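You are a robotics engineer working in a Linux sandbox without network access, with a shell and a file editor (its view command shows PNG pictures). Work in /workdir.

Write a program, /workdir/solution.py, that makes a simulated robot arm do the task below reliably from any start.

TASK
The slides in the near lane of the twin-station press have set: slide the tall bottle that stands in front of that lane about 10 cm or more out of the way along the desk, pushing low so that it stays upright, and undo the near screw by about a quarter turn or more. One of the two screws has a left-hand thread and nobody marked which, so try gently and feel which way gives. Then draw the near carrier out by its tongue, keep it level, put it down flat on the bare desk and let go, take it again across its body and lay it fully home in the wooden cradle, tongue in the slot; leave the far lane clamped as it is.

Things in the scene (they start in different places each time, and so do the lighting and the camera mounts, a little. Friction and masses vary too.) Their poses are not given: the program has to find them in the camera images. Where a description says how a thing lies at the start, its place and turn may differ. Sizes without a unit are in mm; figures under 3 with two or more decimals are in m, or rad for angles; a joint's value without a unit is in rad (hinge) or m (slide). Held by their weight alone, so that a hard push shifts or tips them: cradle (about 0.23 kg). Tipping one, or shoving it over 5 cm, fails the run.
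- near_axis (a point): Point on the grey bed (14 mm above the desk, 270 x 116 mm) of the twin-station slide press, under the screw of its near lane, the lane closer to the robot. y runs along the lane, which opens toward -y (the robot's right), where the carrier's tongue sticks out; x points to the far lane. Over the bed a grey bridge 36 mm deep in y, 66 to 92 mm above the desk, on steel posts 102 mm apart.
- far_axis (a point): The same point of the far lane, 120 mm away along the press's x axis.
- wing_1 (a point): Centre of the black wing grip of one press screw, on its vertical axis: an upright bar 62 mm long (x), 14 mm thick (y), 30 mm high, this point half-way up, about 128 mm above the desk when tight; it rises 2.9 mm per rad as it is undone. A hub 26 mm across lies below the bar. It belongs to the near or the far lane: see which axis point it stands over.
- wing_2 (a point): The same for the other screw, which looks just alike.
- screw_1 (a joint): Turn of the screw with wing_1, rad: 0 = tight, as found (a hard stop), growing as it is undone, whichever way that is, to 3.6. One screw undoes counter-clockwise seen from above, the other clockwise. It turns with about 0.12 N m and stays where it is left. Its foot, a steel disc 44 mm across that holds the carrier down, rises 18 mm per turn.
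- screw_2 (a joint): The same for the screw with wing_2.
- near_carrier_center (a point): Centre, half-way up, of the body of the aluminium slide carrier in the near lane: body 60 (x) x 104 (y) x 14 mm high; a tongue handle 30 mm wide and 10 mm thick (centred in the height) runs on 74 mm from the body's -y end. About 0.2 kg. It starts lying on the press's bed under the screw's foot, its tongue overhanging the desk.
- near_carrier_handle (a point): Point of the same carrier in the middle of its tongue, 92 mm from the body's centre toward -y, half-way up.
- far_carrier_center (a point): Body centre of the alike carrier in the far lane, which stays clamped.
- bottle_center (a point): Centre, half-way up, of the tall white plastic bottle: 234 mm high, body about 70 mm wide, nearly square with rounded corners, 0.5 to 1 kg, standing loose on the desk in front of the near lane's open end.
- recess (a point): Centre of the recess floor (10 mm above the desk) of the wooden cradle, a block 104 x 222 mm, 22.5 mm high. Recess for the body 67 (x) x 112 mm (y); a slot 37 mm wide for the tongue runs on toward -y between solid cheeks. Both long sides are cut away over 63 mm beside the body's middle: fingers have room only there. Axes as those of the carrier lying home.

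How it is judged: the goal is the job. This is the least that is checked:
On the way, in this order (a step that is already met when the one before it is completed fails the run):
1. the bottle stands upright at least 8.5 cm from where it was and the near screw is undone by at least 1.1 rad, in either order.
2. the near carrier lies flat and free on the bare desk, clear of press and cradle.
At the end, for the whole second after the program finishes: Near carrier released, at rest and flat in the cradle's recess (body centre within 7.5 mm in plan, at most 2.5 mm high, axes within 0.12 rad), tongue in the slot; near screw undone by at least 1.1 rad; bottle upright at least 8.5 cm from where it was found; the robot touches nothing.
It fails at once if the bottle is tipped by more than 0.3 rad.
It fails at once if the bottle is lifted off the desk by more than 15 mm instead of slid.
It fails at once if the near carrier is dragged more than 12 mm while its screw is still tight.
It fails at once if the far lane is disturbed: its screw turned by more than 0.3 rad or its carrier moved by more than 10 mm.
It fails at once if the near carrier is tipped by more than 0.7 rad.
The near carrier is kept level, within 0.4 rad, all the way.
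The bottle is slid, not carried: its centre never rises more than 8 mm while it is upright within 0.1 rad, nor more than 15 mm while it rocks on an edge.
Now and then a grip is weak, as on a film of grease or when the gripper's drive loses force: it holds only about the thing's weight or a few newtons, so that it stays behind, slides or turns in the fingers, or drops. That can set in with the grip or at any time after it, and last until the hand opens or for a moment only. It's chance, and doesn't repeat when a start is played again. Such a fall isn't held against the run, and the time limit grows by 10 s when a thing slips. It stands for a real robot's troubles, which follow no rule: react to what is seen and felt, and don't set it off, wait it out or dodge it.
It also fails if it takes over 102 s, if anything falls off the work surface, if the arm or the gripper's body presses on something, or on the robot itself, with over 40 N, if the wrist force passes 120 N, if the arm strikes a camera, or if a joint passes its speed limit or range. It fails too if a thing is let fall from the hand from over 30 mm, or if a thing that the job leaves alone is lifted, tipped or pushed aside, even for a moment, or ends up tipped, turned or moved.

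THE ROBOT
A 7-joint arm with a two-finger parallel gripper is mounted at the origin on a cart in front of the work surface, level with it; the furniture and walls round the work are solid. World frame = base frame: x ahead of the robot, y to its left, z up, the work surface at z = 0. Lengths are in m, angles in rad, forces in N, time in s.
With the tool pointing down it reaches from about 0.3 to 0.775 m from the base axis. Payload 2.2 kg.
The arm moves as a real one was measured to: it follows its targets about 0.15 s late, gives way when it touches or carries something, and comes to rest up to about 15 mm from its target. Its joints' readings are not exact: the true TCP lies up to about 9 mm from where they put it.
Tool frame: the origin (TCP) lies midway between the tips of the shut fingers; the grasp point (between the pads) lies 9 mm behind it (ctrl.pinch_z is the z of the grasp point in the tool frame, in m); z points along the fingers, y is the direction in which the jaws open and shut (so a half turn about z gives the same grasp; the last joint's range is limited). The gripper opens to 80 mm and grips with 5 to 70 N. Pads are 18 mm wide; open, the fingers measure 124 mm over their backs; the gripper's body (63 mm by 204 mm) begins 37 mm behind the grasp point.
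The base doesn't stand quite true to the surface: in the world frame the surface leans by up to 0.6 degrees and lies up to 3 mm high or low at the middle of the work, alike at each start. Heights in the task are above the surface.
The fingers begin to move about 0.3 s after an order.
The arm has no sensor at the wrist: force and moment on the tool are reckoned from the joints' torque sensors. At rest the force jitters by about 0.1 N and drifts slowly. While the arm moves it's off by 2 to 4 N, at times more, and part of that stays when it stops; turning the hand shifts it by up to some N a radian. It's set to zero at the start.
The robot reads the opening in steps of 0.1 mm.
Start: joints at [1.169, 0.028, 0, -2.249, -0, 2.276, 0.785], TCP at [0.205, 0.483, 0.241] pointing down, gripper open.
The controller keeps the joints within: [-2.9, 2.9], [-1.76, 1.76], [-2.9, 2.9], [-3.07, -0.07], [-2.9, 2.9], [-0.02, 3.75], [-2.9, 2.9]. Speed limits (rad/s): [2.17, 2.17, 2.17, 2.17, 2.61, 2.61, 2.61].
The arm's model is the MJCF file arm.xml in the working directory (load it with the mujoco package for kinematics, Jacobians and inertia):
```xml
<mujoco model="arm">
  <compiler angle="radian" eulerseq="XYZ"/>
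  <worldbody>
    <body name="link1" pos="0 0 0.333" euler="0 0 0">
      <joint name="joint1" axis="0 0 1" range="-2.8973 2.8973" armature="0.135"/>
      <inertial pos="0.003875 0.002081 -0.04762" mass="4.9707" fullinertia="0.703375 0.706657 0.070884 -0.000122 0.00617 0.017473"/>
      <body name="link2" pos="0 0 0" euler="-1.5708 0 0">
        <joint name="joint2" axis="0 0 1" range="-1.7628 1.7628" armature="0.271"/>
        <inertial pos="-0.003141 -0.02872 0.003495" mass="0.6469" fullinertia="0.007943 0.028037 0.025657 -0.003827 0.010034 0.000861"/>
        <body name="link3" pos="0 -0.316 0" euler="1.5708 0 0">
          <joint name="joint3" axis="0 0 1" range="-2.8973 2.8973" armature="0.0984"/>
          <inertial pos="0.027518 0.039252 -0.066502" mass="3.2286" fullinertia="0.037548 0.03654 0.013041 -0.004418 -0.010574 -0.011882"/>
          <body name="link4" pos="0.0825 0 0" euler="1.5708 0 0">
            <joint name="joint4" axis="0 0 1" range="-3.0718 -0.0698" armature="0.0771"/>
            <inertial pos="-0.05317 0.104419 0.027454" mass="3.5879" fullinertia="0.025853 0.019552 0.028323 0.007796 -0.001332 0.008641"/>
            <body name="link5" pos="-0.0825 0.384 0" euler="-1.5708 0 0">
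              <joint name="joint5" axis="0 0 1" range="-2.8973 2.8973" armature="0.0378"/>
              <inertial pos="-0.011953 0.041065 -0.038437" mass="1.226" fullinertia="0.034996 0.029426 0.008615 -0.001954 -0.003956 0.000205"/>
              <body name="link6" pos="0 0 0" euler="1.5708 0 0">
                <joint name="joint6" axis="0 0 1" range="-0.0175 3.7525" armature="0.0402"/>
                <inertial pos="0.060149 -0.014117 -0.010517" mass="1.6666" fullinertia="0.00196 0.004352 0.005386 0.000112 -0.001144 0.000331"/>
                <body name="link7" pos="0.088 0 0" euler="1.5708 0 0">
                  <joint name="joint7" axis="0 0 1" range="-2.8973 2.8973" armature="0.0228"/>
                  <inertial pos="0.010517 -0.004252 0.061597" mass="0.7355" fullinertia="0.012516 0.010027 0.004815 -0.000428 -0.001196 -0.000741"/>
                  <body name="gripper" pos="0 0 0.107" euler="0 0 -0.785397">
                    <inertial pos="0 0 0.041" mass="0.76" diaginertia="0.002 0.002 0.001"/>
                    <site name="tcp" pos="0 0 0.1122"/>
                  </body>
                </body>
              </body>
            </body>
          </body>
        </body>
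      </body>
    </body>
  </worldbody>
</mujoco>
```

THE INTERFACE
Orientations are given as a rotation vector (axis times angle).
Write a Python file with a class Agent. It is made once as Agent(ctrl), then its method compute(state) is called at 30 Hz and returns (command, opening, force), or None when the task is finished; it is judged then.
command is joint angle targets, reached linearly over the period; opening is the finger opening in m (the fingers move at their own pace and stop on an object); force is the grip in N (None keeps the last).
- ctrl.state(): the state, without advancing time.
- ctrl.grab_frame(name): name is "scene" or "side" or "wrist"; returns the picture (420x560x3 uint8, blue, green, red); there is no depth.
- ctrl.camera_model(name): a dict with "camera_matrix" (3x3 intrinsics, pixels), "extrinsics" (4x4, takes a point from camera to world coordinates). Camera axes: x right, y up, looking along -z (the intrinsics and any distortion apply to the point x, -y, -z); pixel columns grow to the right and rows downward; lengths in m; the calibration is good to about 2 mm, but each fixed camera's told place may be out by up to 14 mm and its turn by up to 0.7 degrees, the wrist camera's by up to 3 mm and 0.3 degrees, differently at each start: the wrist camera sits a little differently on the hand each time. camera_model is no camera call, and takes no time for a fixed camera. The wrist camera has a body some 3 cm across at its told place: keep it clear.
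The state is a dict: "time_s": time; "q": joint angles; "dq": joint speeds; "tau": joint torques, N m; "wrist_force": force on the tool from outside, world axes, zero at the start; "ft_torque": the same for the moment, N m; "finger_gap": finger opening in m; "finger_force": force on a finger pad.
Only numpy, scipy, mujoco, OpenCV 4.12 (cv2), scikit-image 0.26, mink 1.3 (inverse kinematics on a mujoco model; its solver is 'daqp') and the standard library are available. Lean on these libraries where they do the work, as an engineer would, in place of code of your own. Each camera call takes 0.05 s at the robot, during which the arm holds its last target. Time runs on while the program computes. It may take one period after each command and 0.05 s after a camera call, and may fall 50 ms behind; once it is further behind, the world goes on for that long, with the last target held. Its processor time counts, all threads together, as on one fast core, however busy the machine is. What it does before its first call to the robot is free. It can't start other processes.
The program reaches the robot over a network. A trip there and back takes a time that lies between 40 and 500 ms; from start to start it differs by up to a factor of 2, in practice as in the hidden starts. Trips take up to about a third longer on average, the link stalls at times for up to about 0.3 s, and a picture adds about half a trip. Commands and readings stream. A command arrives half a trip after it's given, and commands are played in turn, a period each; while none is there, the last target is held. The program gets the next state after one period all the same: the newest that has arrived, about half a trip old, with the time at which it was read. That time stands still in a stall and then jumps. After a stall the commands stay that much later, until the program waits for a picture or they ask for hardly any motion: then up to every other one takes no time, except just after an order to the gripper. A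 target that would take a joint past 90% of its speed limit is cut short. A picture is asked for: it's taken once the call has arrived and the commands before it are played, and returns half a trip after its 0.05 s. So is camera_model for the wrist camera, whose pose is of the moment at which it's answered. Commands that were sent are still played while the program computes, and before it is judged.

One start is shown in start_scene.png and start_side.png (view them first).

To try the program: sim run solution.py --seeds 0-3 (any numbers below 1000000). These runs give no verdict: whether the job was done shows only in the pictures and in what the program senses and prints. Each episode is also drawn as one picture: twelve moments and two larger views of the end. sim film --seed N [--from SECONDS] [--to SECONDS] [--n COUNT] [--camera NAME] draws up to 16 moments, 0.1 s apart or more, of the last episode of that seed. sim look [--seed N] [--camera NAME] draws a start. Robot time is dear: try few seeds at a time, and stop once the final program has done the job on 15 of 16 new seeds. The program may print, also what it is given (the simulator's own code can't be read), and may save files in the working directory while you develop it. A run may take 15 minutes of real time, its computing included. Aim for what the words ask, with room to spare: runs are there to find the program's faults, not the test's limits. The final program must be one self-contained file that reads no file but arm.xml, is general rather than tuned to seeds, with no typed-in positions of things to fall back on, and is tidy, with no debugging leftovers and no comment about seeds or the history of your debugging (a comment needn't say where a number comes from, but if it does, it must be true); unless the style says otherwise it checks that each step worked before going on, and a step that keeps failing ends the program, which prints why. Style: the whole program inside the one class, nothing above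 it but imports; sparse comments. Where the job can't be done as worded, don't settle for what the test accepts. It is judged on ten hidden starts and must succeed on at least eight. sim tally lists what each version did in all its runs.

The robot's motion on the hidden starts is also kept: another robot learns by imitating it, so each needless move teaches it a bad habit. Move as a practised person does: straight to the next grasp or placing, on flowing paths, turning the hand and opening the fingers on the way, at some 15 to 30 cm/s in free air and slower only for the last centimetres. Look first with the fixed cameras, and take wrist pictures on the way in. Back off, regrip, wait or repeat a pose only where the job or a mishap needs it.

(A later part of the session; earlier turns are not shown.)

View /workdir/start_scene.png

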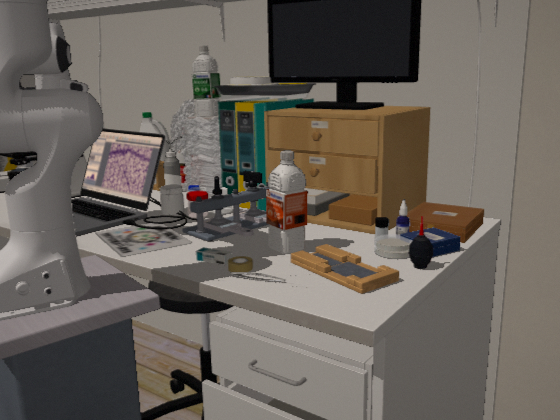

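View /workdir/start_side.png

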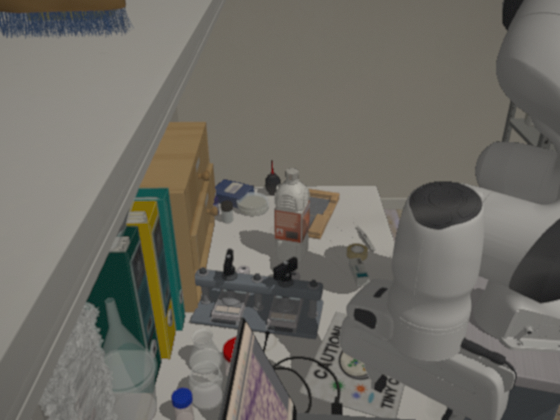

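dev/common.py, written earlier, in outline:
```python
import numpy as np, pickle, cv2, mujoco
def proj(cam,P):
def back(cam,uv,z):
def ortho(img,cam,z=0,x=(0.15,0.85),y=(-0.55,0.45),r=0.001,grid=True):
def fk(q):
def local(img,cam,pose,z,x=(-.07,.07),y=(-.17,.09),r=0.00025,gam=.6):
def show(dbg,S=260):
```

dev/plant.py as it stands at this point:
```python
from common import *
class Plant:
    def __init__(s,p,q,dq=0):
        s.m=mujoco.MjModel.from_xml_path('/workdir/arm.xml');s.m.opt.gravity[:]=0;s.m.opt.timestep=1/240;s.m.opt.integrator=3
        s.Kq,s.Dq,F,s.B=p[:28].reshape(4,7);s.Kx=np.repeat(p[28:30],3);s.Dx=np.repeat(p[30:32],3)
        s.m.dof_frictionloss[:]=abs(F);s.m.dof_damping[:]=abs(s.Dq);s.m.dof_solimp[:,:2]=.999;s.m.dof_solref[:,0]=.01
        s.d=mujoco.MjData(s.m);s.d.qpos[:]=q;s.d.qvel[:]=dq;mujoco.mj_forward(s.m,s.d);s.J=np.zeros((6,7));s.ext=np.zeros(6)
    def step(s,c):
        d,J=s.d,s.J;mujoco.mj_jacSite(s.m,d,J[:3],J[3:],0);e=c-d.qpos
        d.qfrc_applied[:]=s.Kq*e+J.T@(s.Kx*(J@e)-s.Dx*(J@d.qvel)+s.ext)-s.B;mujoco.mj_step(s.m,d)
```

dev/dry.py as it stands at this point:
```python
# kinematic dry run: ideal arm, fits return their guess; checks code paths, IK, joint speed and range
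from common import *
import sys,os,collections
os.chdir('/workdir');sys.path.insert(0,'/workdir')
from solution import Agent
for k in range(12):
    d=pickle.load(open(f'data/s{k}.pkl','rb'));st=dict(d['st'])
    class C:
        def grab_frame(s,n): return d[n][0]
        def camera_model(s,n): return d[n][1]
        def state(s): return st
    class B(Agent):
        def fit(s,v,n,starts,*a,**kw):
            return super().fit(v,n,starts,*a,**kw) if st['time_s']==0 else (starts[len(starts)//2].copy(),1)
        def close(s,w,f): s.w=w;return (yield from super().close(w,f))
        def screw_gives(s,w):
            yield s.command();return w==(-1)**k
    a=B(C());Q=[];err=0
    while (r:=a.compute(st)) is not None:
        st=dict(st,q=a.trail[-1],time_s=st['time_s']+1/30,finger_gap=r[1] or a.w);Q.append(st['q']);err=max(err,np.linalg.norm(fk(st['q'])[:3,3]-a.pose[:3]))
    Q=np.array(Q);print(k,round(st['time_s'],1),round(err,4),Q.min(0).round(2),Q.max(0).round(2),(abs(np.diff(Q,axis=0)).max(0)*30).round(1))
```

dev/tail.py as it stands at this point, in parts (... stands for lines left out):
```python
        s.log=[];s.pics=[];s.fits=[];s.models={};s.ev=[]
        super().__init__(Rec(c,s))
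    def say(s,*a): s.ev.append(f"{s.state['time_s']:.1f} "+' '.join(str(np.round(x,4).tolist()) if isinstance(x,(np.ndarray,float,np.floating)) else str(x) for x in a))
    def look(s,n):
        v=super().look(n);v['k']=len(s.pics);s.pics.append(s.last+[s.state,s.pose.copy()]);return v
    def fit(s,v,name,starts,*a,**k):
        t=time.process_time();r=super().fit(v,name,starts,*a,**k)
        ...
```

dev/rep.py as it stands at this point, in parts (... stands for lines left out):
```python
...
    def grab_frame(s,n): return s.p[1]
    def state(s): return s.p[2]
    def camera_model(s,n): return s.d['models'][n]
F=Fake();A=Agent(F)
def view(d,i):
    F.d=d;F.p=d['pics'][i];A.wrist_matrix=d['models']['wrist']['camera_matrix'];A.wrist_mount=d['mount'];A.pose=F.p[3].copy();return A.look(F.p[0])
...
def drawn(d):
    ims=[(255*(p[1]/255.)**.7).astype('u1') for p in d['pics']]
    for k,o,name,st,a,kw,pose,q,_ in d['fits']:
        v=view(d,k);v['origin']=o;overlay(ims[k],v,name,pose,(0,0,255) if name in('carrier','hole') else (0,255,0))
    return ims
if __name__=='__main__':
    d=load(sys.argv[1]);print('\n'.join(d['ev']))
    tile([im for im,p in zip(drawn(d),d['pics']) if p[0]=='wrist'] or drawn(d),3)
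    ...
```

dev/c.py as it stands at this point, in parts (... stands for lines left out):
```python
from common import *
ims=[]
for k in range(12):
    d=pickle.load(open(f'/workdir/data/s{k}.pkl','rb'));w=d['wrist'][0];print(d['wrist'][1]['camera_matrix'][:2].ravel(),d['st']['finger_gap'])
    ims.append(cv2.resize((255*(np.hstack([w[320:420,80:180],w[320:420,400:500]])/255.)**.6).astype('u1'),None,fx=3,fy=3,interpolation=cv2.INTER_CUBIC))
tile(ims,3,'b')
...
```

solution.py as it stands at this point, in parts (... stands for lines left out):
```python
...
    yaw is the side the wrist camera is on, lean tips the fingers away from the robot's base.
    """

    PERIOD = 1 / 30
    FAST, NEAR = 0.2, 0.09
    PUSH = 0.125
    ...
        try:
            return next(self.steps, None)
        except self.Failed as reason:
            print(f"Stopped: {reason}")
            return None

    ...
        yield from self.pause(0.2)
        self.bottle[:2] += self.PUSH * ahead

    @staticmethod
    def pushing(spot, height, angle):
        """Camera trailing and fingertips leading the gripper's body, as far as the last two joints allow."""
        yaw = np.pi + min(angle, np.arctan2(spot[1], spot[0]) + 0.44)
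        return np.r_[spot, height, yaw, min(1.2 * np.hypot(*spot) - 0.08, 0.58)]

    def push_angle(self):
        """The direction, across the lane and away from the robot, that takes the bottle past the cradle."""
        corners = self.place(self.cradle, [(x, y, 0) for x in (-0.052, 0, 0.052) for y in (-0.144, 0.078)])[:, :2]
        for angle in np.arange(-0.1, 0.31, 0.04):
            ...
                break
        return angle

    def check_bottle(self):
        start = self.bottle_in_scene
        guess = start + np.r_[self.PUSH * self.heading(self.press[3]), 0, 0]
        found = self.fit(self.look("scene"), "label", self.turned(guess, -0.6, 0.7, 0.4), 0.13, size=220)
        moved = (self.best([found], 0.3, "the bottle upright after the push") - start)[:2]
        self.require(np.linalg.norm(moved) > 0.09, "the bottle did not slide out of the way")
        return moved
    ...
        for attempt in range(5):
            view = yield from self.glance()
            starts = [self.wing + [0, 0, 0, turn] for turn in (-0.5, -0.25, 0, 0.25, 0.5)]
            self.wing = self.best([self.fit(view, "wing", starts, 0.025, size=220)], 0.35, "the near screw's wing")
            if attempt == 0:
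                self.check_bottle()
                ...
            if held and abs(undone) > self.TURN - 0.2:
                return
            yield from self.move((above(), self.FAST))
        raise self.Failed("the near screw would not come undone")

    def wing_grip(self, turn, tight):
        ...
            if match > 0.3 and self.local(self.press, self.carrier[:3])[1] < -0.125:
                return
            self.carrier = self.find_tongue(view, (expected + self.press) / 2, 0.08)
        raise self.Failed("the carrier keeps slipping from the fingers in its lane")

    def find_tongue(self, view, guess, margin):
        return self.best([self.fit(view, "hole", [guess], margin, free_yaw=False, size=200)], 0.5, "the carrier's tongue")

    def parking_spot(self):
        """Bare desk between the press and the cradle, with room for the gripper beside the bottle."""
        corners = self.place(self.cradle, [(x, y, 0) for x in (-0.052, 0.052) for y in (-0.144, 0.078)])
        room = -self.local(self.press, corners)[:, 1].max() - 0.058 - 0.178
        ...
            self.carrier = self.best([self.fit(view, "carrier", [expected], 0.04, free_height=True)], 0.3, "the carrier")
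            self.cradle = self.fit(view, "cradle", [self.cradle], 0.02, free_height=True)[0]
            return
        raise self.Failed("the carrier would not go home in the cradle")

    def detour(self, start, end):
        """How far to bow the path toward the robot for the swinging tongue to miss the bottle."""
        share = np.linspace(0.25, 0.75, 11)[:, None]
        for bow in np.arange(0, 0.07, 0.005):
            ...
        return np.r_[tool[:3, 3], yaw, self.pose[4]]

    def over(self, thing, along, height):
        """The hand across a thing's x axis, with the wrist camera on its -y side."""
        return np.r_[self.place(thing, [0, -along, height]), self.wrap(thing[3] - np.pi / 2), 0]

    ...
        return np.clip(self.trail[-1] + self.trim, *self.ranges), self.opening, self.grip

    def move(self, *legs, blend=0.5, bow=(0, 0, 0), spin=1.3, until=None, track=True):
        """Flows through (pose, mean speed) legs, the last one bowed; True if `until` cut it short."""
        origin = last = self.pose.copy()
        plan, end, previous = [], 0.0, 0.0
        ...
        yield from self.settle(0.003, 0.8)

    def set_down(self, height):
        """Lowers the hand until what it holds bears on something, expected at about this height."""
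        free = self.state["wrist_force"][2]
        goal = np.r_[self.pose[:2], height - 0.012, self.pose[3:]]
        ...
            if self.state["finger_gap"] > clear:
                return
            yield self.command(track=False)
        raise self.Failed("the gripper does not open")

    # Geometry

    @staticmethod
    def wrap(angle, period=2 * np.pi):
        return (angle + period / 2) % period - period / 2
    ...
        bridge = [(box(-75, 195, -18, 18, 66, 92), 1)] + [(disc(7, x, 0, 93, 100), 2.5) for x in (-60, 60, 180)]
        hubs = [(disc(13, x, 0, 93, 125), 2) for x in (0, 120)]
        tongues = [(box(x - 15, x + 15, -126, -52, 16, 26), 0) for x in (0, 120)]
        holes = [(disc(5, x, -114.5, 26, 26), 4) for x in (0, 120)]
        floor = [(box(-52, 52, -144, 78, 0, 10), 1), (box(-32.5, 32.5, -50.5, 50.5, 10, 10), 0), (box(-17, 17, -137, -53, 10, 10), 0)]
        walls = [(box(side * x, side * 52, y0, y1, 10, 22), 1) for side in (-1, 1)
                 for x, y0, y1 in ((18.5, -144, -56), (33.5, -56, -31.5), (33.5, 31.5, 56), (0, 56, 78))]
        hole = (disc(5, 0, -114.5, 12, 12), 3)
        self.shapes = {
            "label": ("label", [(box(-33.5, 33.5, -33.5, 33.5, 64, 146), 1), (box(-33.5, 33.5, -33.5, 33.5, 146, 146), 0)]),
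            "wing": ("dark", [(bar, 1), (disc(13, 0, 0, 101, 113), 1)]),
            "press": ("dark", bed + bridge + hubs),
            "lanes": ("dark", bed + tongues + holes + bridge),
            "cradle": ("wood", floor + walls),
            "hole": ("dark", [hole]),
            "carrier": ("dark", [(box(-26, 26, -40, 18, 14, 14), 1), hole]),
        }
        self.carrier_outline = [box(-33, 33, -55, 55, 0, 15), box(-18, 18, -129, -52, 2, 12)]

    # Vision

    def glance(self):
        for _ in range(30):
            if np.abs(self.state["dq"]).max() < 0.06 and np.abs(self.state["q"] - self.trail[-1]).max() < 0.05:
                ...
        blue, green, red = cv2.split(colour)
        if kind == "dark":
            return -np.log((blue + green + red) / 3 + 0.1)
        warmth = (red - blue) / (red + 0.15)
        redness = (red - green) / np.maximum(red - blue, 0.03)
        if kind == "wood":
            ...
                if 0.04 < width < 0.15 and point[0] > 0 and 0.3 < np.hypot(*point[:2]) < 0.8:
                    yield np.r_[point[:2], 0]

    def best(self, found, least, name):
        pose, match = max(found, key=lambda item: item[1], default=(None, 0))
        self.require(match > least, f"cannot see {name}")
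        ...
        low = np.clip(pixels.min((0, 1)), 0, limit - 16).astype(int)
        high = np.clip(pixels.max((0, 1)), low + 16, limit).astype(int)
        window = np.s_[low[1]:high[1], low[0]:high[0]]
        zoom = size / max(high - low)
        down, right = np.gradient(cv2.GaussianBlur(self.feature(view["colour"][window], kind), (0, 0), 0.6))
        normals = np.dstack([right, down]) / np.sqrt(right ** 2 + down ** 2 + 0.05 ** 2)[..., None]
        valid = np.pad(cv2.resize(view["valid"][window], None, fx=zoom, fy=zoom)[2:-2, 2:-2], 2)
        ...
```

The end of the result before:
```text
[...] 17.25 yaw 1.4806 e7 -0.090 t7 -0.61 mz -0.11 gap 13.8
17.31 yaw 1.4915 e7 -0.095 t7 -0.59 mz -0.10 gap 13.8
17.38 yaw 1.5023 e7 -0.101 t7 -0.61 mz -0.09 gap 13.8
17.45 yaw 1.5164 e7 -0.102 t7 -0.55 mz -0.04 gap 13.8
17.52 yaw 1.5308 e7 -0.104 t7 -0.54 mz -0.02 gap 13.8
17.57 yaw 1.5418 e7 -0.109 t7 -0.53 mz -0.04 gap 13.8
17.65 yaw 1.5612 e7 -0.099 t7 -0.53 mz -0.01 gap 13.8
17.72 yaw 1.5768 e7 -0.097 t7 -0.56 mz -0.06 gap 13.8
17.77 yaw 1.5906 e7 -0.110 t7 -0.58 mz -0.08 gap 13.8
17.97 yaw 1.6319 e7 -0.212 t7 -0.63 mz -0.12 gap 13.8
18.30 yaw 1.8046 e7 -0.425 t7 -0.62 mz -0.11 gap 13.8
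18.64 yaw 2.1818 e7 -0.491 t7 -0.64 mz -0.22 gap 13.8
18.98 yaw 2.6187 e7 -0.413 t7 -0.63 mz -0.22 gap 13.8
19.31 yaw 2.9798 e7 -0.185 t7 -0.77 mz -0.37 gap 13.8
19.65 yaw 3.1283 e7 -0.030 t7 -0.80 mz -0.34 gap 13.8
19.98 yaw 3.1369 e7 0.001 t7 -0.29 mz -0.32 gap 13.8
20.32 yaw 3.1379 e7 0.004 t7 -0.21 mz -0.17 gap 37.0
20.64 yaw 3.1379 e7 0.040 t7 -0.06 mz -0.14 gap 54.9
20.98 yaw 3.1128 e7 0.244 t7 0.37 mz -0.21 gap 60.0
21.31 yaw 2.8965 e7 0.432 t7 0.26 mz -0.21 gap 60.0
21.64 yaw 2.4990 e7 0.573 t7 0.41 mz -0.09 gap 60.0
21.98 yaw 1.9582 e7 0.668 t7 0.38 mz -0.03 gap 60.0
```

```bash
cd /workdir; cat > dev/new_mid.py <<'E'
    PERIOD = 1 / 30
    FAST, NEAR = 0.2, 0.09
    PUSH = 0.125
    TURN = 1.65
    TONGUE_GRIP, BODY_GRIP = 0.086, 0.013
    HOLE, GLASS = np.array([0, -0.113, 0.012]), np.array([0, -0.032, 0.013])

    # Approximate servo model, per joint and then at the tool.
    STIFFNESS = np.diag([39, 22, 42, 36, 35, 15.5, 2.3]), np.diag([410] * 3 + [7] * 3)
    DAMPING = np.diag([6, 6, 5.3, 4.4, 3, 1.3, 0.4]), np.diag([28] * 3 + [0.9] * 3)
    FRICTION = np.array([0.75, 0.7, 0.65, 0.8, 0.6, 0.8, 0.18])

    class Failed(Exception):
        pass

    def __init__(self, ctrl):
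        cv2.setNumThreads(1)
        self.ctrl = ctrl
        self.model = mujoco.MjModel.from_xml_path("arm.xml")
        self.data = mujoco.MjData(self.model)
        self.planned, self.measured = mink.Configuration(self.model), mink.Configuration(self.model)
        self.reach = mink.FrameTask("tcp", "site", position_cost=1.0, orientation_cost=0.3)
        self.elbow = mink.PostureTask(self.model, cost=[0, 0, 1, 0, 1, 0, 0])
        self.elbow.set_target(np.zeros(7))
        self.limits = [mink.ConfigurationLimit(self.model, min_distance_from_limits=0.05)]
        self.ranges = self.model.jnt_range.T + [[0.03], [-0.03]]
        self.trail = deque(maxlen=16)
        self.trim, self.sliding = np.zeros(7), np.zeros(7)
        self.force = np.zeros(3)
        self.load = self.borne = self.read_at = 0.0
        self.opening, self.grip = 0.08, 40.0
        self.build_shapes()
        self.steps = self.job()

    def compute(self, state):
        self.state = state
        self.force = (self.force + state["wrist_force"]) / 2
        try:
            return next(self.steps, None)
        except self.Failed as reason:
            print(f"Stopped: {reason}")
            return None

    def require(self, condition, reason):
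        if not condition:
            raise self.Failed(reason)

    def job(self):
        self.planned.update(self.state["q"])
        self.data.qpos = self.state["q"]
        self.trail.extend([self.planned.q] * self.trail.maxlen)
        self.pose = np.zeros(5)
        self.pose = self.hand()
        self.survey()
        self.calibrate_wrist_camera()
        yield from self.slide_bottle()
        yield from self.undo_screw()
        yield from self.draw_carrier()
        yield from self.cradle_carrier()

    # First look

    def survey(self):
        side, scene = self.look("side"), self.look("scene")
        found = [self.fit(side, "label", self.turned(spot, -0.6, 0.7, 0.3), 0.06, size=160)
                 for spot in self.patches(side, "label", 0.105)]
        self.bottle = self.best("the bottle", 0.3, *found)
        behind = self.turned(self.bottle + [0, 0.22, 0, 0], -0.4, 0.41, 0.08)
        self.press = self.best("the press", 0.25, self.fit(side, "press", behind, 0.1))
        wing, _ = self.fit(side, "wing", self.turned(self.press, 0, np.pi, 0.2), 0.012, size=100)
        self.wing = np.r_[self.press[:3], wing[3] % np.pi]

        # The bottle's label ties the scene camera to the side camera.
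        self.bottle_in_scene = self.best("the bottle", 0.3, self.fit(scene, "label", [self.bottle], 0.1, size=200))
        ray = self.bottle_in_scene[:3] + [0, 0, 0.105] - scene["origin"]
        shift = (self.bottle - self.bottle_in_scene)[:3]
        scene["origin"] += shift - ray * (ray @ shift) / (ray @ ray)
        found = [self.fit(scene, "cradle", self.turned(spot, 0, 2 * np.pi, 0.15), 0.02)
                 for spot in self.patches(scene, "wood", 0.015)]
        self.cradle = self.best("the cradle", 0.45, *found)

    def calibrate_wrist_camera(self):
        """Shifts the camera's told mount until the finger pads are seen where they are."""
        model = self.ctrl.camera_model("wrist")
        self.wrist_matrix = model["camera_matrix"]
        self.wrist_mount = np.linalg.inv(self.tool()) @ model["extrinsics"]
        view = self.make_view(self.ctrl.grab_frame("wrist"), self.wrist_matrix, self.wrist_mount)
        pads, match = self.fit(view, "pads", [np.zeros(4)], 0.008, free_height=True, free_yaw=False, size=450)
        if match > 0.4 and np.linalg.norm(pads) < 0.008:
            self.wrist_mount[:3, 3] -= pads[:3]

    # Bottle

    def slide_bottle(self):
        start, gone = None, 0.0
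        for _ in range(3):
            angle = self.push_angle(self.PUSH - gone)
            self.opening = 0.032
            above = self.pushing(self.bottle[:2] - 0.1 * self.heading(angle), 0.2, angle)
            yield from self.move((above, self.FAST), bow=[0.02, 0, 0.03])
            view = yield from self.glance()
            seen = self.best("the bottle", 0.25, self.fit(view, "label", self.turned(self.bottle, -0.6, 0.7, 0.3), 0.05))
            if start is None:
                start = seen
                for thing in (self.press, self.wing, self.cradle):
                    thing[:2] += (seen - self.bottle)[:2]
                cradle, match = self.fit(view, "cradle", [self.cradle], 0.04)
                if match > 0.5:
                    self.cradle = cradle
            self.bottle = seen
            yield from self.push(self.PUSH - gone)

            back = self.pose + np.r_[0.09 * self.heading(self.pose[3]), 0.175, 0, -0.2]
            self.opening = 0.05
            yield from self.move((back, self.FAST), (self.above_wing(), self.FAST))
            view = yield from self.glance("scene")
            halfway = self.bottle_in_scene + np.r_[0.08 * self.heading(angle), 0, 0]
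            found = self.fit(view, "label", self.turned(halfway, -0.6, 0.7, 0.4), 0.1, size=220)
            moved = (self.best("the bottle upright after the push", 0.3, found) - self.bottle_in_scene) * [1, 1, 0, 0]
            self.bottle, gone = start + moved, np.linalg.norm(moved)
            if gone > 0.1:
                return
        raise self.Failed("the bottle would not slide out of the way")

    def push(self, distance):
        angle = self.push_angle(distance)
        ahead = self.heading(angle)
        skew = self.wrap(self.bottle[3] - angle, np.pi / 2)
        face = self.bottle[:2] - 0.043 * ahead - 0.012 * np.sin(2 * skew) * self.heading(angle + np.pi / 2)
        start, end = (self.pushing(face + travel * ahead, 0.035, angle) for travel in (-0.03, distance))
        free = self.force
        if (yield from self.move((start, 0.15), (end, 0.065), blend=0.25, until=lambda: np.linalg.norm(self.force - free) > 18)):
            self.pose = self.hand()
        yield from self.pause(0.1)

    @staticmethod
    def pushing(spot, height, angle):
        """Camera trailing and fingertips leading the gripper's body, as far as the last two joints allow."""
        yaw = np.pi + min(angle, np.arctan2(spot[1], spot[0]) + 0.42)
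        return np.r_[spot, height, yaw, min(1.2 * np.hypot(*spot) - 0.08, 0.58)]

    def push_angle(self, distance):
        """The direction, across the lane and away from the robot, that takes the bottle past the cradle."""
        for angle in np.arange(-0.1, 0.31, 0.04):
            path = self.bottle[:2] + np.linspace(0.3, 1, 8)[:, None] * distance * self.heading(angle)
            if np.linalg.norm(path[:, None] - self.cradle_ends()[:, :2], axis=2).min() > 0.06:
                break
        return angle

    def cradle_ends(self):
        return self.place(self.cradle, [(x, y, 0) for x in (-0.052, 0, 0.052) for y in (-0.144, 0.078)])

    # Screw

    def undo_screw(self):
        way, known, tight = 1, False, None
        for _ in range(5):
            view = yield from self.glance()
            starts = self.turned(self.wing, self.wing[3] - 0.75, self.wing[3] + 0.8, 0.25)
            self.wing = self.best("the near screw's wing", 0.35, self.fit(view, "wing", starts, 0.025, size=220))
            if tight is None:
                self.press[:2], tight = self.wing[:2], self.wing[3]
            yield from self.descend(self.on_wing(tight, self.wing[3] - tight))
            if (yield from self.close(0.014, 45)):
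                for _ in range(0 if known else 2):
                    known = yield from self.screw_gives(way)
                    if known:
                        break
                    way = -way
                if known:
                    yield from self.move((self.on_wing(tight, way * self.TURN), self.NEAR), spin=0.9, track=False,
                                         until=lambda: not self.holds(0.014) or abs(self.twist()) > 0.9)
                    yield from self.pause(0.35, track=False)
            held, undone = self.holds(0.014), self.hand()[3] - tight
            self.wing[2:] = 0.0029 * abs(undone), tight + undone
            done = held and abs(undone) > self.TURN - 0.25
            yield from self.release(0.055, give=not done)
            if done:
                return
            yield from self.move((self.above_wing(), self.FAST))
        raise self.Failed("the near screw would not come undone")

    def above_wing(self):
        return np.r_[self.wing[:2], 0.195, self.wing[3], 0]

    def on_wing(self, tight, turn):
        return np.r_[self.press[:2], 0.125 + 0.0029 * abs(turn), tight + turn, 0]

    def twist(self):
        return self.state["ft_torque"][2] - self.idle_twist

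    def screw_gives(self, way):
        """Twists slowly one way until the wing either follows or pushes back."""
        start = self.hand()[3]
        for _ in range(75):
            if way * self.twist() < -0.3 or not self.holds(0.014):
                break
            if way * (self.hand()[3] - self.wing[3]) > 0.07:
                return True
            self.pose[3] += way * 0.1 * self.PERIOD
            yield self.command(track=False)
        self.pose[3] = start
        return False

    # Carrier, out of the press

    def draw_carrier(self):
        lift = np.r_[self.pose[:2], 0.18, self.pose[3:]]
        yield from self.move((lift, self.FAST), (self.over(self.press, self.TONGUE_GRIP, 0.145), self.FAST), blend=0.4)
        view = yield from self.glance()
        self.press = self.best("the lanes", 0.25, self.fit(view, "lanes", [self.press], 0.015, free_height=True, size=420))
        self.carrier = self.find_tongue(view, [self.press + [0, 0, 0.014, 0]], 0.012)
        spot = self.parking_spot()
        for _ in range(4):
            # A carrier left half drawn dips its tongue toward the desk.
            height = np.interp(self.drawn(), [0.04, 0.075], [0.017, 0.003])
            yield from self.descend(self.over(np.r_[self.carrier[:2], self.press[2:]], self.TONGUE_GRIP, height))
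            if (yield from self.close(0.03, 60)):
                self.load = 2.0
                height = self.hand()[2] - self.press[2] + 0.001
                out = self.over(self.press, self.TONGUE_GRIP + max(0.1, self.drawn()), height)
                parked = self.over(spot, self.TONGUE_GRIP, height)
                if not (yield from self.move((out, self.NEAR), (parked, 0.06), blend=0.6, until=lambda: not self.holds(0.03))):
                    yield from self.set_down(self.pose[2] - 0.015)
            left = self.under_hand(self.TONGUE_GRIP, self.press[2])
            yield from self.release(0.08)
            yield from self.move((self.over(left, 0.04, 0.09), self.FAST), bow=[0, 0, 0.012])
            view = yield from self.glance()
            self.carrier = self.find_tongue(view, [left, self.carrier * [1, 1, 0, 1] + left * [0, 0, 1, 0]], 0.02)
            if self.drawn() > 0.122:
                self.carrier = self.find_carrier(view, self.carrier, 0.15)
                return
            self.carrier[2] += np.interp(self.drawn(), [0.04, 0.075], [0.014, 0])
            self.carrier = self.find_tongue(view, [self.carrier], 0.025)
            self.opening = 0.055
        raise self.Failed("the carrier keeps slipping from the fingers in its lane")

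    def drawn(self):
        return -self.local(self.press, self.carrier[:3])[1]

    def parking_spot(self):
        """Bare desk between the press and the cradle, with room for the gripper beside the bottle."""
        room = -self.local(self.press, self.cradle_ends())[:, 1].max() - 0.058 - 0.178
        aside = np.clip(self.local(self.press, self.bottle[:3])[0] - 0.175, -0.03, 0)
        return np.r_[self.place(self.press, [aside, -0.11 - np.clip(room / 2, 0.022, 0.04), 0]), self.press[3]]

    def find_tongue(self, view, guesses, margin):
        return self.best("the carrier's tongue", 0.5, self.fit(view, "hole", guesses, margin, free_yaw=False, size=None))

    def find_carrier(self, view, tongue, spread, free_height=False):
        """The carrier's pose from the hole in its tongue and its glass slides; their spacing tells its height."""
        hole = self.place(tongue, self.HOLE)
        starts = [np.r_[self.place(np.r_[hole, yaw], -self.HOLE), yaw] for yaw in tongue[3] + np.arange(-spread, spread + 0.01, 0.15)]
        glass = self.place(self.best("the carrier's slides", 0.3, self.fit(view, "glass", starts, 0.012)), self.GLASS)
        scale = np.linalg.norm(self.GLASS - self.HOLE) / np.linalg.norm(glass - hole)
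        self.require(0.8 < scale < 1.15, "cannot make out how the carrier lies")
        yaw = np.arctan2((hole - glass)[0], (glass - hole)[1])
        if free_height:
            glass = view["origin"] + scale * (glass - view["origin"])
        return np.r_[self.place(np.r_[glass, yaw], -self.GLASS), yaw]

    # Carrier, into the cradle

    def cradle_carrier(self):
        self.cradle[2] = self.press[2]
        for _ in range(4):
            self.carrier[2] = max(self.carrier[2], self.press[2])
            yield from self.descend(self.over(self.carrier, self.BODY_GRIP, 0.004))
            perched = False
            if (yield from self.close(0.06, 60)):
                self.load = 2.0
                for _ in range(2):
                    perched = yield from self.lay_in()
                    if not perched:
                        break
            left = self.under_hand(self.BODY_GRIP, self.cradle[2] + 0.01)
            yield from self.release(0.08, give=self.holds(0.06))
            lift = np.r_[self.pose[:2], left[2] + 0.055, self.pose[3:]]
            yield from self.move((lift, self.FAST), (self.over(left, 0.055, 0.115), self.FAST), blend=0.6)
            view = yield from self.glance()
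            self.carrier = self.find_carrier(view, self.find_tongue(view, [left], 0.06), 0.45, free_height=True)
            if self.is_home(view) and not perched:
                return
        raise self.Failed("the carrier would not go home in the cradle")

    def lay_in(self):
        """Carries the carrier to the recess and lowers it; True if it meets the rim instead of the floor."""
        def dropped():
            return not self.holds(0.06)

        lift = np.r_[self.pose[:2], max(self.cradle[2] + 0.046, self.pose[2] + 0.015), self.pose[3:]]
        # Short of the recess, the camera sees the cradle's end past the carrier.
        short = self.over(self.cradle, self.BODY_GRIP + 0.05, 0.046)
        if (yield from self.move((lift, self.NEAR), (short, self.FAST), bow=self.detour(lift, short), until=dropped)):
            return False
        view = yield from self.glance()
        if dropped():
            return False
        hand = self.hand()
        carrier = self.under_hand(self.BODY_GRIP, hand[2] - 0.004)
        seen, match = self.fit(view, "glass", [carrier], 0.012, free_height=True, free_yaw=False)
        if match > 0.4:
            carrier = seen
        for part in self.carrier_outline:
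            cv2.fillConvexPoly(view["valid"], cv2.convexHull(self.project(view, self.place(carrier, part)).astype(np.int32)), 0)
        self.cradle = self.best("the cradle", 0.35, self.fit(view, "cradle", [self.cradle], 0.03, free_height=True, size=400))

        _, along, height = self.local(carrier, hand[:3])
        if (yield from self.move((self.over(self.cradle, -along, height + 0.029), self.NEAR), until=dropped)):
            return False
        yield from self.settle(0.0015, 1.5)
        floor = self.cradle[2] + 0.01 + height
        if dropped():
            return False
        yield from self.set_down(floor)
        return not dropped() and self.hand()[2] > floor + 0.007

    def detour(self, start, end):
        """How far to bow the path toward the robot for the swinging tongue to miss the bottle."""
        share = np.linspace(0.25, 0.75, 11)[:, None]
        for bow in np.arange(0, 0.07, 0.005):
            path = start[:2] + share * (end - start)[:2] - 4 * share * (1 - share) * [bow, 0]
            if np.linalg.norm(path - self.bottle[:2], axis=1).min() > 0.185:
                break
        return [-bow, 0, 0]

    def is_home(self, view):
        cradle, match = self.fit(view, "cradle", [self.cradle], 0.02, free_height=True)
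        if match > 0.45:
            self.cradle = cradle
        marks = np.array([self.HOLE, self.GLASS])
        error = self.local(self.cradle, self.place(self.carrier, marks)) - marks - [0, 0, 0.01]
        return (np.abs(error) < [0.005, 0.006, 0.007]).all()

    # Hand and arm

    def tool(self):
        self.measured.update(self.state["q"])
        return self.measured.get_transform_frame_to_world("tcp", "site").as_matrix()

    def hand(self):
        tool = self.tool()
        yaw = self.pose[3] + self.wrap(np.arctan2(tool[1, 0], tool[0, 0]) - self.pose[3])
        return np.r_[tool[:3, 3], yaw, self.pose[4]]

    def over(self, thing, along, height):
        """The hand across a thing's x axis, with the wrist camera on its -y side."""
        return np.r_[self.place(thing, [0, -along, height]), self.wrap(thing[3] - np.pi / 2), 0]

    def under_hand(self, along, height):
        hand = self.hand()
        return np.r_[hand[:2] - along * self.heading(hand[3]), height, hand[3] + np.pi / 2]

    def solve(self):
        x, y, _, yaw, lean = self.pose
        turn = Rotation.from_rotvec(lean * np.array([y, -x, 0]) / np.hypot(x, y)) * Rotation.from_euler("ZX", [yaw, np.pi])
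        self.reach.set_target(mink.SE3.from_rotation_and_translation(mink.SO3.from_matrix(turn.as_matrix()), self.pose[:3]))
        for _ in range(3):
            step = mink.solve_ik(self.planned, [self.reach, self.elbow], 1.0, "daqp", damping=1e-6, limits=self.limits)
            self.planned.integrate_inplace(step, 1.0)
        return self.planned.q

    def command(self, track=True):
        """Advances a smoothed reference toward self.pose, and leads it by what the soft servo needs to follow."""
        data, goal = self.data, self.solve()
        before, speed = data.qpos.copy(), data.qvel.copy()
        for _ in range(4):
            data.qvel += (14 ** 2 * (goal - data.qpos) - 2 * 14 * data.qvel) * self.PERIOD / 4
            data.qpos += data.qvel * self.PERIOD / 4
        self.trail.append(data.qpos.copy())
        mujoco.mj_forward(self.model, data)
        jacobian, inertial = np.zeros((6, 7)), np.zeros(7)
        mujoco.mj_jacSite(self.model, data, jacobian[:3], jacobian[3:], 0)
        mujoco.mj_mulM(self.model, data, inertial, (data.qvel - speed) / self.PERIOD)
        stiffness, damping = (joint + jacobian.T @ tool @ jacobian for joint, tool in (self.STIFFNESS, self.DAMPING))

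        self.sliding += (data.qpos - before) / 0.002
        if track and self.state["time_s"] > self.read_at:
            # Readings lag by an unknown time, so they are compared with the nearest recent reference.
            errors = np.linspace(self.trail[2], self.trail[-4], 40) - self.state["q"]
            error = errors[np.argmin(np.linalg.norm(errors, axis=1))]
            calm = 1 / (1 + (np.linalg.norm(jacobian[:3] @ (errors[-1] - errors[0])) / 0.03) ** 2)
            self.sliding += 3 * np.clip(error / 0.004, -1, 1) * self.PERIOD
            self.trim = np.clip(self.trim + calm * stiffness @ np.clip(error, -0.02, 0.02) * self.PERIOD, -3 * self.FRICTION, 3 * self.FRICTION)
        self.read_at = self.state["time_s"]
        self.sliding = np.clip(self.sliding, -1, 1)
        self.borne += 0.2 * (self.load - self.borne)
        torque = inertial + damping @ data.qvel + self.FRICTION * self.sliding + self.borne * jacobian[2] + self.trim
        return np.clip(data.qpos + np.linalg.solve(stiffness, torque), *self.ranges), self.opening, self.grip

    def move(self, *legs, blend=0.5, bow=(0, 0, 0), spin=1.3, until=None, track=True):
        """Flows through (pose, mean speed) legs, the last one bowed; True if `until` cut it short."""
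        origin = last = self.pose.copy()
        plan, end, previous = [], 0.0, 0.0
        for goal, speed in legs:
            change = goal - last
            distance = np.linalg.norm(change[:3])
            wrist = abs(change[3] - np.arctan2(goal[1], goal[0]) + np.arctan2(last[1], last[0]))
            duration = max(distance / speed, 2.6 * np.sqrt(distance), wrist / spin, np.sqrt(wrist), 0.2)
            begin = end - blend * min(previous, duration)
            plan.append((begin, duration, change))
            last, end, previous = goal, begin + duration, duration
        for time in np.arange(1, np.ceil(end / self.PERIOD) + 1) * self.PERIOD:
            if until and until():
                return True
            self.pose = origin.copy()
            for begin, duration, change in plan:
                phase = np.clip((time - begin) / duration, 0, 1)
                share = phase ** 2 * (3 - 2 * phase)
                self.pose += share * change
            self.pose[:3] += 4 * share * (1 - share) * np.array(bow)
            yield self.command(track)
        return False

    def pause(self, seconds, track=True):
        for _ in range(round(seconds / self.PERIOD)):
            yield self.command(track)

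    def settle(self, tolerance, seconds):
        for _ in range(round(seconds / self.PERIOD)):
            if np.linalg.norm((self.hand() - self.pose) * [1, 1, 0.3, 0.08, 0]) < tolerance:
                return
            yield self.command()

    def bears(self, threshold):
        """A test for the upward force having risen by this much from its lowest value."""
        lowest = self.force[2]

        def test():
            nonlocal lowest
            lowest = min(lowest, self.force[2])
            return self.force[2] - lowest > threshold
        return test

    def descend(self, goal):
        lined_up = goal + [0, 0, 0.028, 0, 0]
        if (yield from self.move((lined_up, 0.15), (goal, 0.045), until=self.bears(12))):
            self.pose = self.hand()

    def set_down(self, height):
        """Lowers the hand until what it holds bears on something, expected at about this height."""
        near, beyond = (np.r_[self.pose[:2], height + offset, self.pose[3:]] for offset in (0.002, -0.012))
        yield from self.move((near, 0.035), (beyond, 0.014), track=False, until=self.bears(4.5))
        yield from self.pause(0.1, track=False)

    def holds(self, width):
        return abs(self.state["finger_gap"] - width) < 0.004

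    def close(self, width, force):
        self.opening, self.grip = 0.0, force
        start = self.state["finger_gap"]
        gap, since = start, self.state["time_s"]
        for _ in range(75):
            free = gap > width + 0.008
            if free:
                self.idle_twist = self.state["ft_torque"][2]
            yield self.command(track=free)
            if abs(self.state["finger_gap"] - gap) > 0.0003:
                gap, since = self.state["finger_gap"], self.state["time_s"]
            elif gap < start - 0.003 and self.state["time_s"] - since > 0.08:
                break
        return self.holds(width)

    def release(self, opening, give=True):
        """Opens the fingers; with `give`, the arm first stops pressing toward its target."""
        loose = min(self.state["finger_gap"] + 0.004, opening - 0.003)
        self.opening, self.load = opening, 0.0
        if give:
            yield from self.move((self.hand(), self.NEAR), track=False)
        for _ in range(60):
            if self.state["finger_gap"] > loose:
                return
            yield self.command(track=False)
        raise self.Failed("the gripper does not open")

E
python - <<'E'
import sys;sys.path.insert(0,'dev')
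from common import *
d=pickle.load(open('data/s0.pkl','rb'));E=np.linalg.inv(fk(d['st']['q']))@d['wrist'][1]['extrinsics'];E[:3,3]=(.0837,-.004,-.0917)
cam=dict(camera_matrix=d['wrist'][1]['camera_matrix'],extrinsics=E)
print(back(cam,[(115.7,340),(153.7,341),(158.3,369.7),(157,388),(148,403),(94.7,380),(469,339.7),(431,340.3),(426,369.7),(495.3,378.7)],0)*1000)
s=open('solution.py').read()
s=s[:s.index("    PERIOD = 1")]+open('dev/new_mid.py').read()+s[s.index("    # Geometry"):]
a=s.index("    def glance(self)");b=s.index("    @staticmethod\n    def project")
s=s[:a]+'''    def glance(self, camera="wrist"):
        while np.abs(self.data.qvel).max() > 0.03:
            yield self.command()
        return self.look(camera)

    def look(self, camera):
        image = self.ctrl.grab_frame(camera)
        self.state = self.ctrl.state()
        self.trail.extend([self.trail[-1]] * self.trail.maxlen)
        if camera != "wrist":
            model = self.ctrl.camera_model(camera)
            return self.make_view(image, model["camera_matrix"], model["extrinsics"])
        view = self.make_view(image, self.wrist_matrix, self.tool() @ self.wrist_mount)
        inside = self.state["finger_gap"] / 2 - 0.004
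        tips = (self.tool() @ [[0.012, 0.012], [-inside, inside], [0, 0], [1, 1]])[:3].T
        (left, top), (right, _) = self.project(view, tips).astype(int)
        view["valid"][top:, :left] = view["valid"][top:, right:] = 0
        return view

    @staticmethod
    def make_view(image, matrix, pose):
        # Balancing on the warmer greys keeps shaded surfaces from passing for wood or label.
        pixels = image[::4, ::4].reshape(-1, 3) + 1.0
        tints = pixels / pixels[:, 1:2]
        tints = tints[(np.ptp(tints, axis=1) < 0.33) & (pixels[:, 1] > 30)]
        white = np.median(tints[tints[:, 2] >= np.median(tints[:, 2])], axis=0) * np.percentile(pixels[:, 1], 90)
        return {"colour": image / white.astype(np.float32), "valid": np.ones(image.shape[:2], np.float32),
                "origin": pose[:3, 3].copy(), "lens": matrix @ np.diag([1, -1, -1]) @ pose[:3, :3].T}

'''+s[b:]
s=s.replace("def best(self, found, least, name):","def best(self, name, least, *found):")
s=s.replace('''        zoom = size / max(high - low)
''','''        size = size or max(high - low)
        zoom = size / max(high - low)
''')
s=s.replace('''        warmth = (red - blue)''','''        if kind == "glass":
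            return 5 * np.maximum(cv2.GaussianBlur((green - red) / (green + 0.2), (0, 0), 1), -0.02)
        warmth = (red - blue)''')
s=s.replace("disc(5, x, -114.5, 26, 26)","disc(5.3, x, -113, 26, 26)").replace("box(-17, 17, -137, -53, 10, 10)","box(-17, 17, -135, -53, 10, 10)")
s=s.replace('''        hole = (disc(5, 0, -114.5, 12, 12), 3)
''','''        label = [(box(-33.5, 33.5, -33.5, 33.5, z0, z1), shade) for z0, z1, shade in ((64, 130, 1), (130, 146, 0.6), (146, 146, 0))]
        pad = np.array([(8, 40.6, 0), (8, 51.5, 0), (-7.5, 61.5, 0), (-11.5, 42, 0), (-3.5, 40.3, 0)]) / 1000
''')
s=s.replace('''("label", [(box(-33.5, 33.5, -33.5, 33.5, 64, 146), 1), (box(-33.5, 33.5, -33.5, 33.5, 146, 146), 0)])''','("label", label)')
s=s.replace('''            "hole": ("dark", [hole]),
            "carrier": ("dark", [(box(-26, 26, -40, 18, 14, 14), 1), hole]),
''','''            "hole": ("dark", [(disc(5.3, 0, -113, 12, 12), 1)]),
            "glass": ("glass", [(box(-25.7, 25.7, -40.5, -23.5, 13, 13), 1)]),
            "pads": ("dark", [(pad * [1, side, 1], 1) for side in (-1, 1)]),
''')
open('solution.py','w').write(s)
t=open('dev/tail.py').read()
a=t.index("    def check_bottle");b=t.index("    def close")
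t=t[:a]+'''    def is_home(s,v):
        r=super().is_home(v);m=np.array([s.HOLE,s.GLASS]);s.say('HOME',r,s.local(s.cradle,s.place(s.carrier,m))-m-[0,0,.01]);return r
    def parking_spot(s):
        r=super().parking_spot();s.say('spot',s.local(s.press,r[:3]),'bottle',s.local(s.press,s.bottle[:3]),s.bottle,'cradle end',s.local(s.press,s.cradle_ends())[:,1].max());return r
    def find_carrier(s,*a,**k):
        r=super().find_carrier(*a,**k);s.say('carrier',r,'rel',s.local(s.press,r[:3]));return r
    def set_down(s,h):
        yield from super().set_down(h);s.say('touch - expected',s.hand()[2]-h)
    def detour(s,*a):
        r=super().detour(*a);s.say('detour',r[0]);return r
    def push_angle(s,*a):
        r=super().push_angle(*a);s.say('angle',r);return r
'''+t[b:]
t=t.replace('''    def look(s,n):
        v=super().look(n);''','''    def make_view(s,*a):
        v=super().make_view(*a);''')
open('dev/tail.py','w').write(t)
t=open('dev/rep.py').read().replace("in('carrier','hole')","in('glass','hole')").replace("        v=view(d,k);v['origin']=o;","        v=view(d,k)\n        if name=='pads': v=A.make_view(d['pics'][k][1],A.wrist_matrix,A.wrist_mount)\n        v['origin']=o;").replace("A=Agent(F)","A=Agent(F);A.trail.append(0)")
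open('dev/rep.py','w').write(t)
E
cat > dev/c.py <<'E'
from rep import *
ims=[]
for k in range(12):
    d=pickle.load(open(f'data/s{k}.pkl','rb'));E=np.linalg.inv(fk(d['st']['q']))@d['wrist'][1]['extrinsics']
    v=A.make_view(d['wrist'][0],d['wrist'][1]['camera_matrix'],E);p,q=A.fit(v,'pads',[np.zeros(4)],.008,free_height=True,free_yaw=False,size=450);print(k,(p*1000).round(1),round(q,2))
    if k==0:p0=p
d=load(0);d['mount'][:3,3]-=p0[:3]
print(A.fit(view(d,3),'wing',[np.array([.454,.118,.004,1.45])],.025,size=220),A.fit(view(d,6),'lanes',[np.array([.454,.122,0,-.02])],.015,free_height=True,size=420))
print(A.fit(view(d,2),'label',A.turned([.477,-.074,0],-.6,.7,.3),.05))
of=A.fit
def f(*a,**k):
    r=of(*a,**k);print('   ',a[1],r);return r
A.fit=f
v=view(d,7);print(A.find_carrier(v,A.find_tongue(v,[np.array([.434,-.0025,.004,-.02]),np.array([.45,.13,.004,-.02])],.02),.15,True))
v=view(d,8);c=A.under_hand(.013,A.hand()[2]-.004);print(c);A.fit(v,'glass',[c],.012,free_height=True,free_yaw=False)
v=view(d,9);A.carrier=A.find_carrier(v,A.find_tongue(v,[np.array([.5,-.36,.017,2.93])],.06),.45,True);print(A.carrier);A.cradle=np.array([.504,-.36,.007,2.925]);print(A.is_home(v))
E
python dev/c.py
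```

```bash
cd /workdir; cat > dev/dry.py <<'E'
# dry run on the fitted plant (perturbed, delayed); wrist fits return their guess
from common import *
import sys,os,collections
os.chdir('/workdir');sys.path.insert(0,'/workdir')
from solution import Agent
from plant import Plant
p0=np.load('data/plant.npy')
for k in range(6):
    rng=np.random.default_rng(k);d=pickle.load(open(f'data/s{k}.pkl','rb'));st=dict(d['st'])
    p=p0*(1+.15*rng.normal(size=32)*(k>0));p[21:28]=rng.normal(size=7)*p[14:21]*.5;P=Plant(p,st['q']);ev=[]
    class C:
        def grab_frame(s,n): return d[n][0]
        def camera_model(s,n): return d[n][1]
        def state(s): return st
    class B(Agent):
        def fit(s,v,n,starts,*a,**kw):
            if st['time_s']==0: return super().fit(v,n,starts,*a,**kw)
            if kw.get('size')==220 and n=='label': return s.bottle_in_scene+[.125,0,0,0],1
            return starts[(len(starts)-1)//2].copy(),1
        def close(s,w,f):
            s.w=w;r=yield from super().close(w,f);ev.append((s.hand()-s.pose)[:4]);return r
        def set_down(s,h):
            yield from super().set_down(h);ev.append((s.hand()-s.pose)[:4])
    a=B(C());Q=[];cm=collections.deque([(st['q'],0)]*(5+k%3));gap=.08;op=collections.deque([.08]*14);X=[];Cm=[]
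    while (r:=a.compute(st)) is not None:
        cm.append((r[0],a.borne));c0,b=cm.popleft();P.ext[2]=-b
        for i in range(8): P.step(c0+(cm[0][0]-c0)*(i+1)/8)
        op.append(r[1] or a.w);gap+=np.clip(op.popleft()-gap,-.0033,.0033)
        st=dict(st,q=P.d.qpos.copy(),dq=P.d.qvel.copy(),time_s=st['time_s']+1/30,finger_gap=gap);Q.append(st['q']);X.append(a.trail[-1]);Cm.append(r[0])
    Q=np.array(Q);PQ=np.array([fk(q)[:3,3] for q in Q]);PX=np.array([fk(q)[:3,3] for q in X])
    PX=np.stack([np.interp(np.arange(len(PX)*8)/8,np.arange(len(PX)),PX[:,j]) for j in range(3)],1)
    ct=[np.linalg.norm(PX[max(0,i-14)*8:i*8+1]-PQ[i],axis=1).min() for i in range(len(PQ))]
    print(k,round(st['time_s'],1),'cross',np.round(np.percentile(ct,[50,90,100])*1000,1),'q6max %.3f'%Q[:,5].max(),(abs(np.diff(Cm,axis=0)).max(0)*30).round(1),[(e*1000).round().astype(int).tolist() for e in ev])
E
python dev/dry.py
```

```text
[[  7.9342 -51.5057   0.    ]
 [  7.5799 -40.4459   0.    ]
 [ -3.1374 -40.3079   0.    ]
 [-10.3673 -41.5247   0.    ]
 [-16.5422 -45.0651   0.    ]
 [ -7.177  -60.249    0.    ]
 [  8.1004  51.7232   0.    ]
 [  7.878   40.6502   0.    ]
 [ -3.0944  40.7231   0.    ]
 [ -6.5991  62.4281   0.    ]]
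0 [-4.2  2.5 -1.3  0. ] 0.57
1 [-3.7 -0.7 -1.   0. ] 0.57
2 [-4.8  1.8 -0.   0. ] 0.58
3 [-2.   1.5 -1.6  0. ] 0.59
4 [-2.1  1.4  2.1  0. ] 0.56
5 [-0.5  2.1  0.9  0. ] 0.56
6 [-2.4  2.3 -2.4  0. ] 0.59
7 [-2.5  0.5 -1.   0. ] 0.59
8 [-3.1  0.2 -1.1  0. ] 0.59
9 [-2.6  2.6 -1.1  0. ] 0.57
10 [-4.5 -0.5  1.   0. ] 0.59
11 [-5.   2.1  0.6  0. ] 0.59
(array([0.4517, 0.1251, 0.004 , 1.4495]), np.float32(0.7881127)) (array([ 0.4531,  0.1243,  0.0013, -0.0213]), np.float32(0.5583757))
(array([ 0.4807, -0.1062,  0.    , -0.3057]), np.float32(0.4967745))
    hole (array([ 0.4299, -0.0086,  0.004 , -0.02  ]), np.float32(0.9462778))
    glass (array([ 0.4323, -0.0096,  0.004 , -0.0362]), np.float32(0.7837993))
[ 0.4325 -0.0085  0.002  -0.0427]
[ 0.5182 -0.3138  0.0444  2.8972]
    glass (array([ 0.5185, -0.3113,  0.0459,  2.8972]), np.float32(0.50747865))
    hole (array([ 0.5006, -0.3579,  0.017 ,  2.93  ]), np.float32(0.87642956))
    glass (array([ 0.4988, -0.3574,  0.017 ,  2.9125]), np.float32(0.806096))
[ 0.4988 -0.3575  0.0168  2.914 ]
    cradle (array([ 0.5002, -0.3558,  0.0063,  2.9168]), np.float32(0.5447478))
True
```

```text
0 33.6 cross [0.4 1.2 2.5] q6max 3.653 [0.8 1.  0.2 0.8 0.1 1.5 2. ] [[0, 0, 0, -1], [0, 0, 0, -1], [0, 0, 1, 0], [0, 0, 0, 0], [0, 0, 1, 1]]
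1 33.6 cross [0.9 2.1 3.2] q6max 3.653 [0.8 1.  0.2 0.8 0.1 1.4 2. ] [[0, -1, -1, -2], [0, 0, -1, -2], [0, 0, 1, 0], [0, 0, 0, 1], [0, -2, 1, -2]]
2 34.0 cross [1.8 3.2 6.6] q6max 3.644 [0.8 1.  0.2 0.8 0.1 1.6 2. ] [[1, 1, -2, -1], [-1, 0, 0, -1], [-1, 2, 2, -12], [-1, 0, 1, 2], [1, 0, 1, -5]]
3 34.0 cross [0.7 2.6 7.4] q6max 3.643 [0.8 0.9 0.3 0.7 0.1 1.4 2. ] [[0, 0, 0, 0], [0, 0, 0, 1], [0, 1, 1, -1], [0, 0, 0, 1], [0, 0, 1, -1]]
4 34.5 cross [1.1 2.2 3.9] q6max 3.660 [0.8 1.  0.3 0.8 0.1 1.5 2. ] [[0, 0, 0, -6], [0, 0, 0, 0], [0, 2, 2, -5], [0, 1, 1, 1], [-1, 0, 1, 1]]
5 34.1 cross [1.1 2.1 5. ] q6max 3.657 [0.8 1.  0.2 0.8 0.1 1.4 2. ] [[0, 0, -1, -1], [1, 0, 0, -2], [0, 0, 2, 1], [0, -1, 0, -1], [0, 0, 1, 4]]
```

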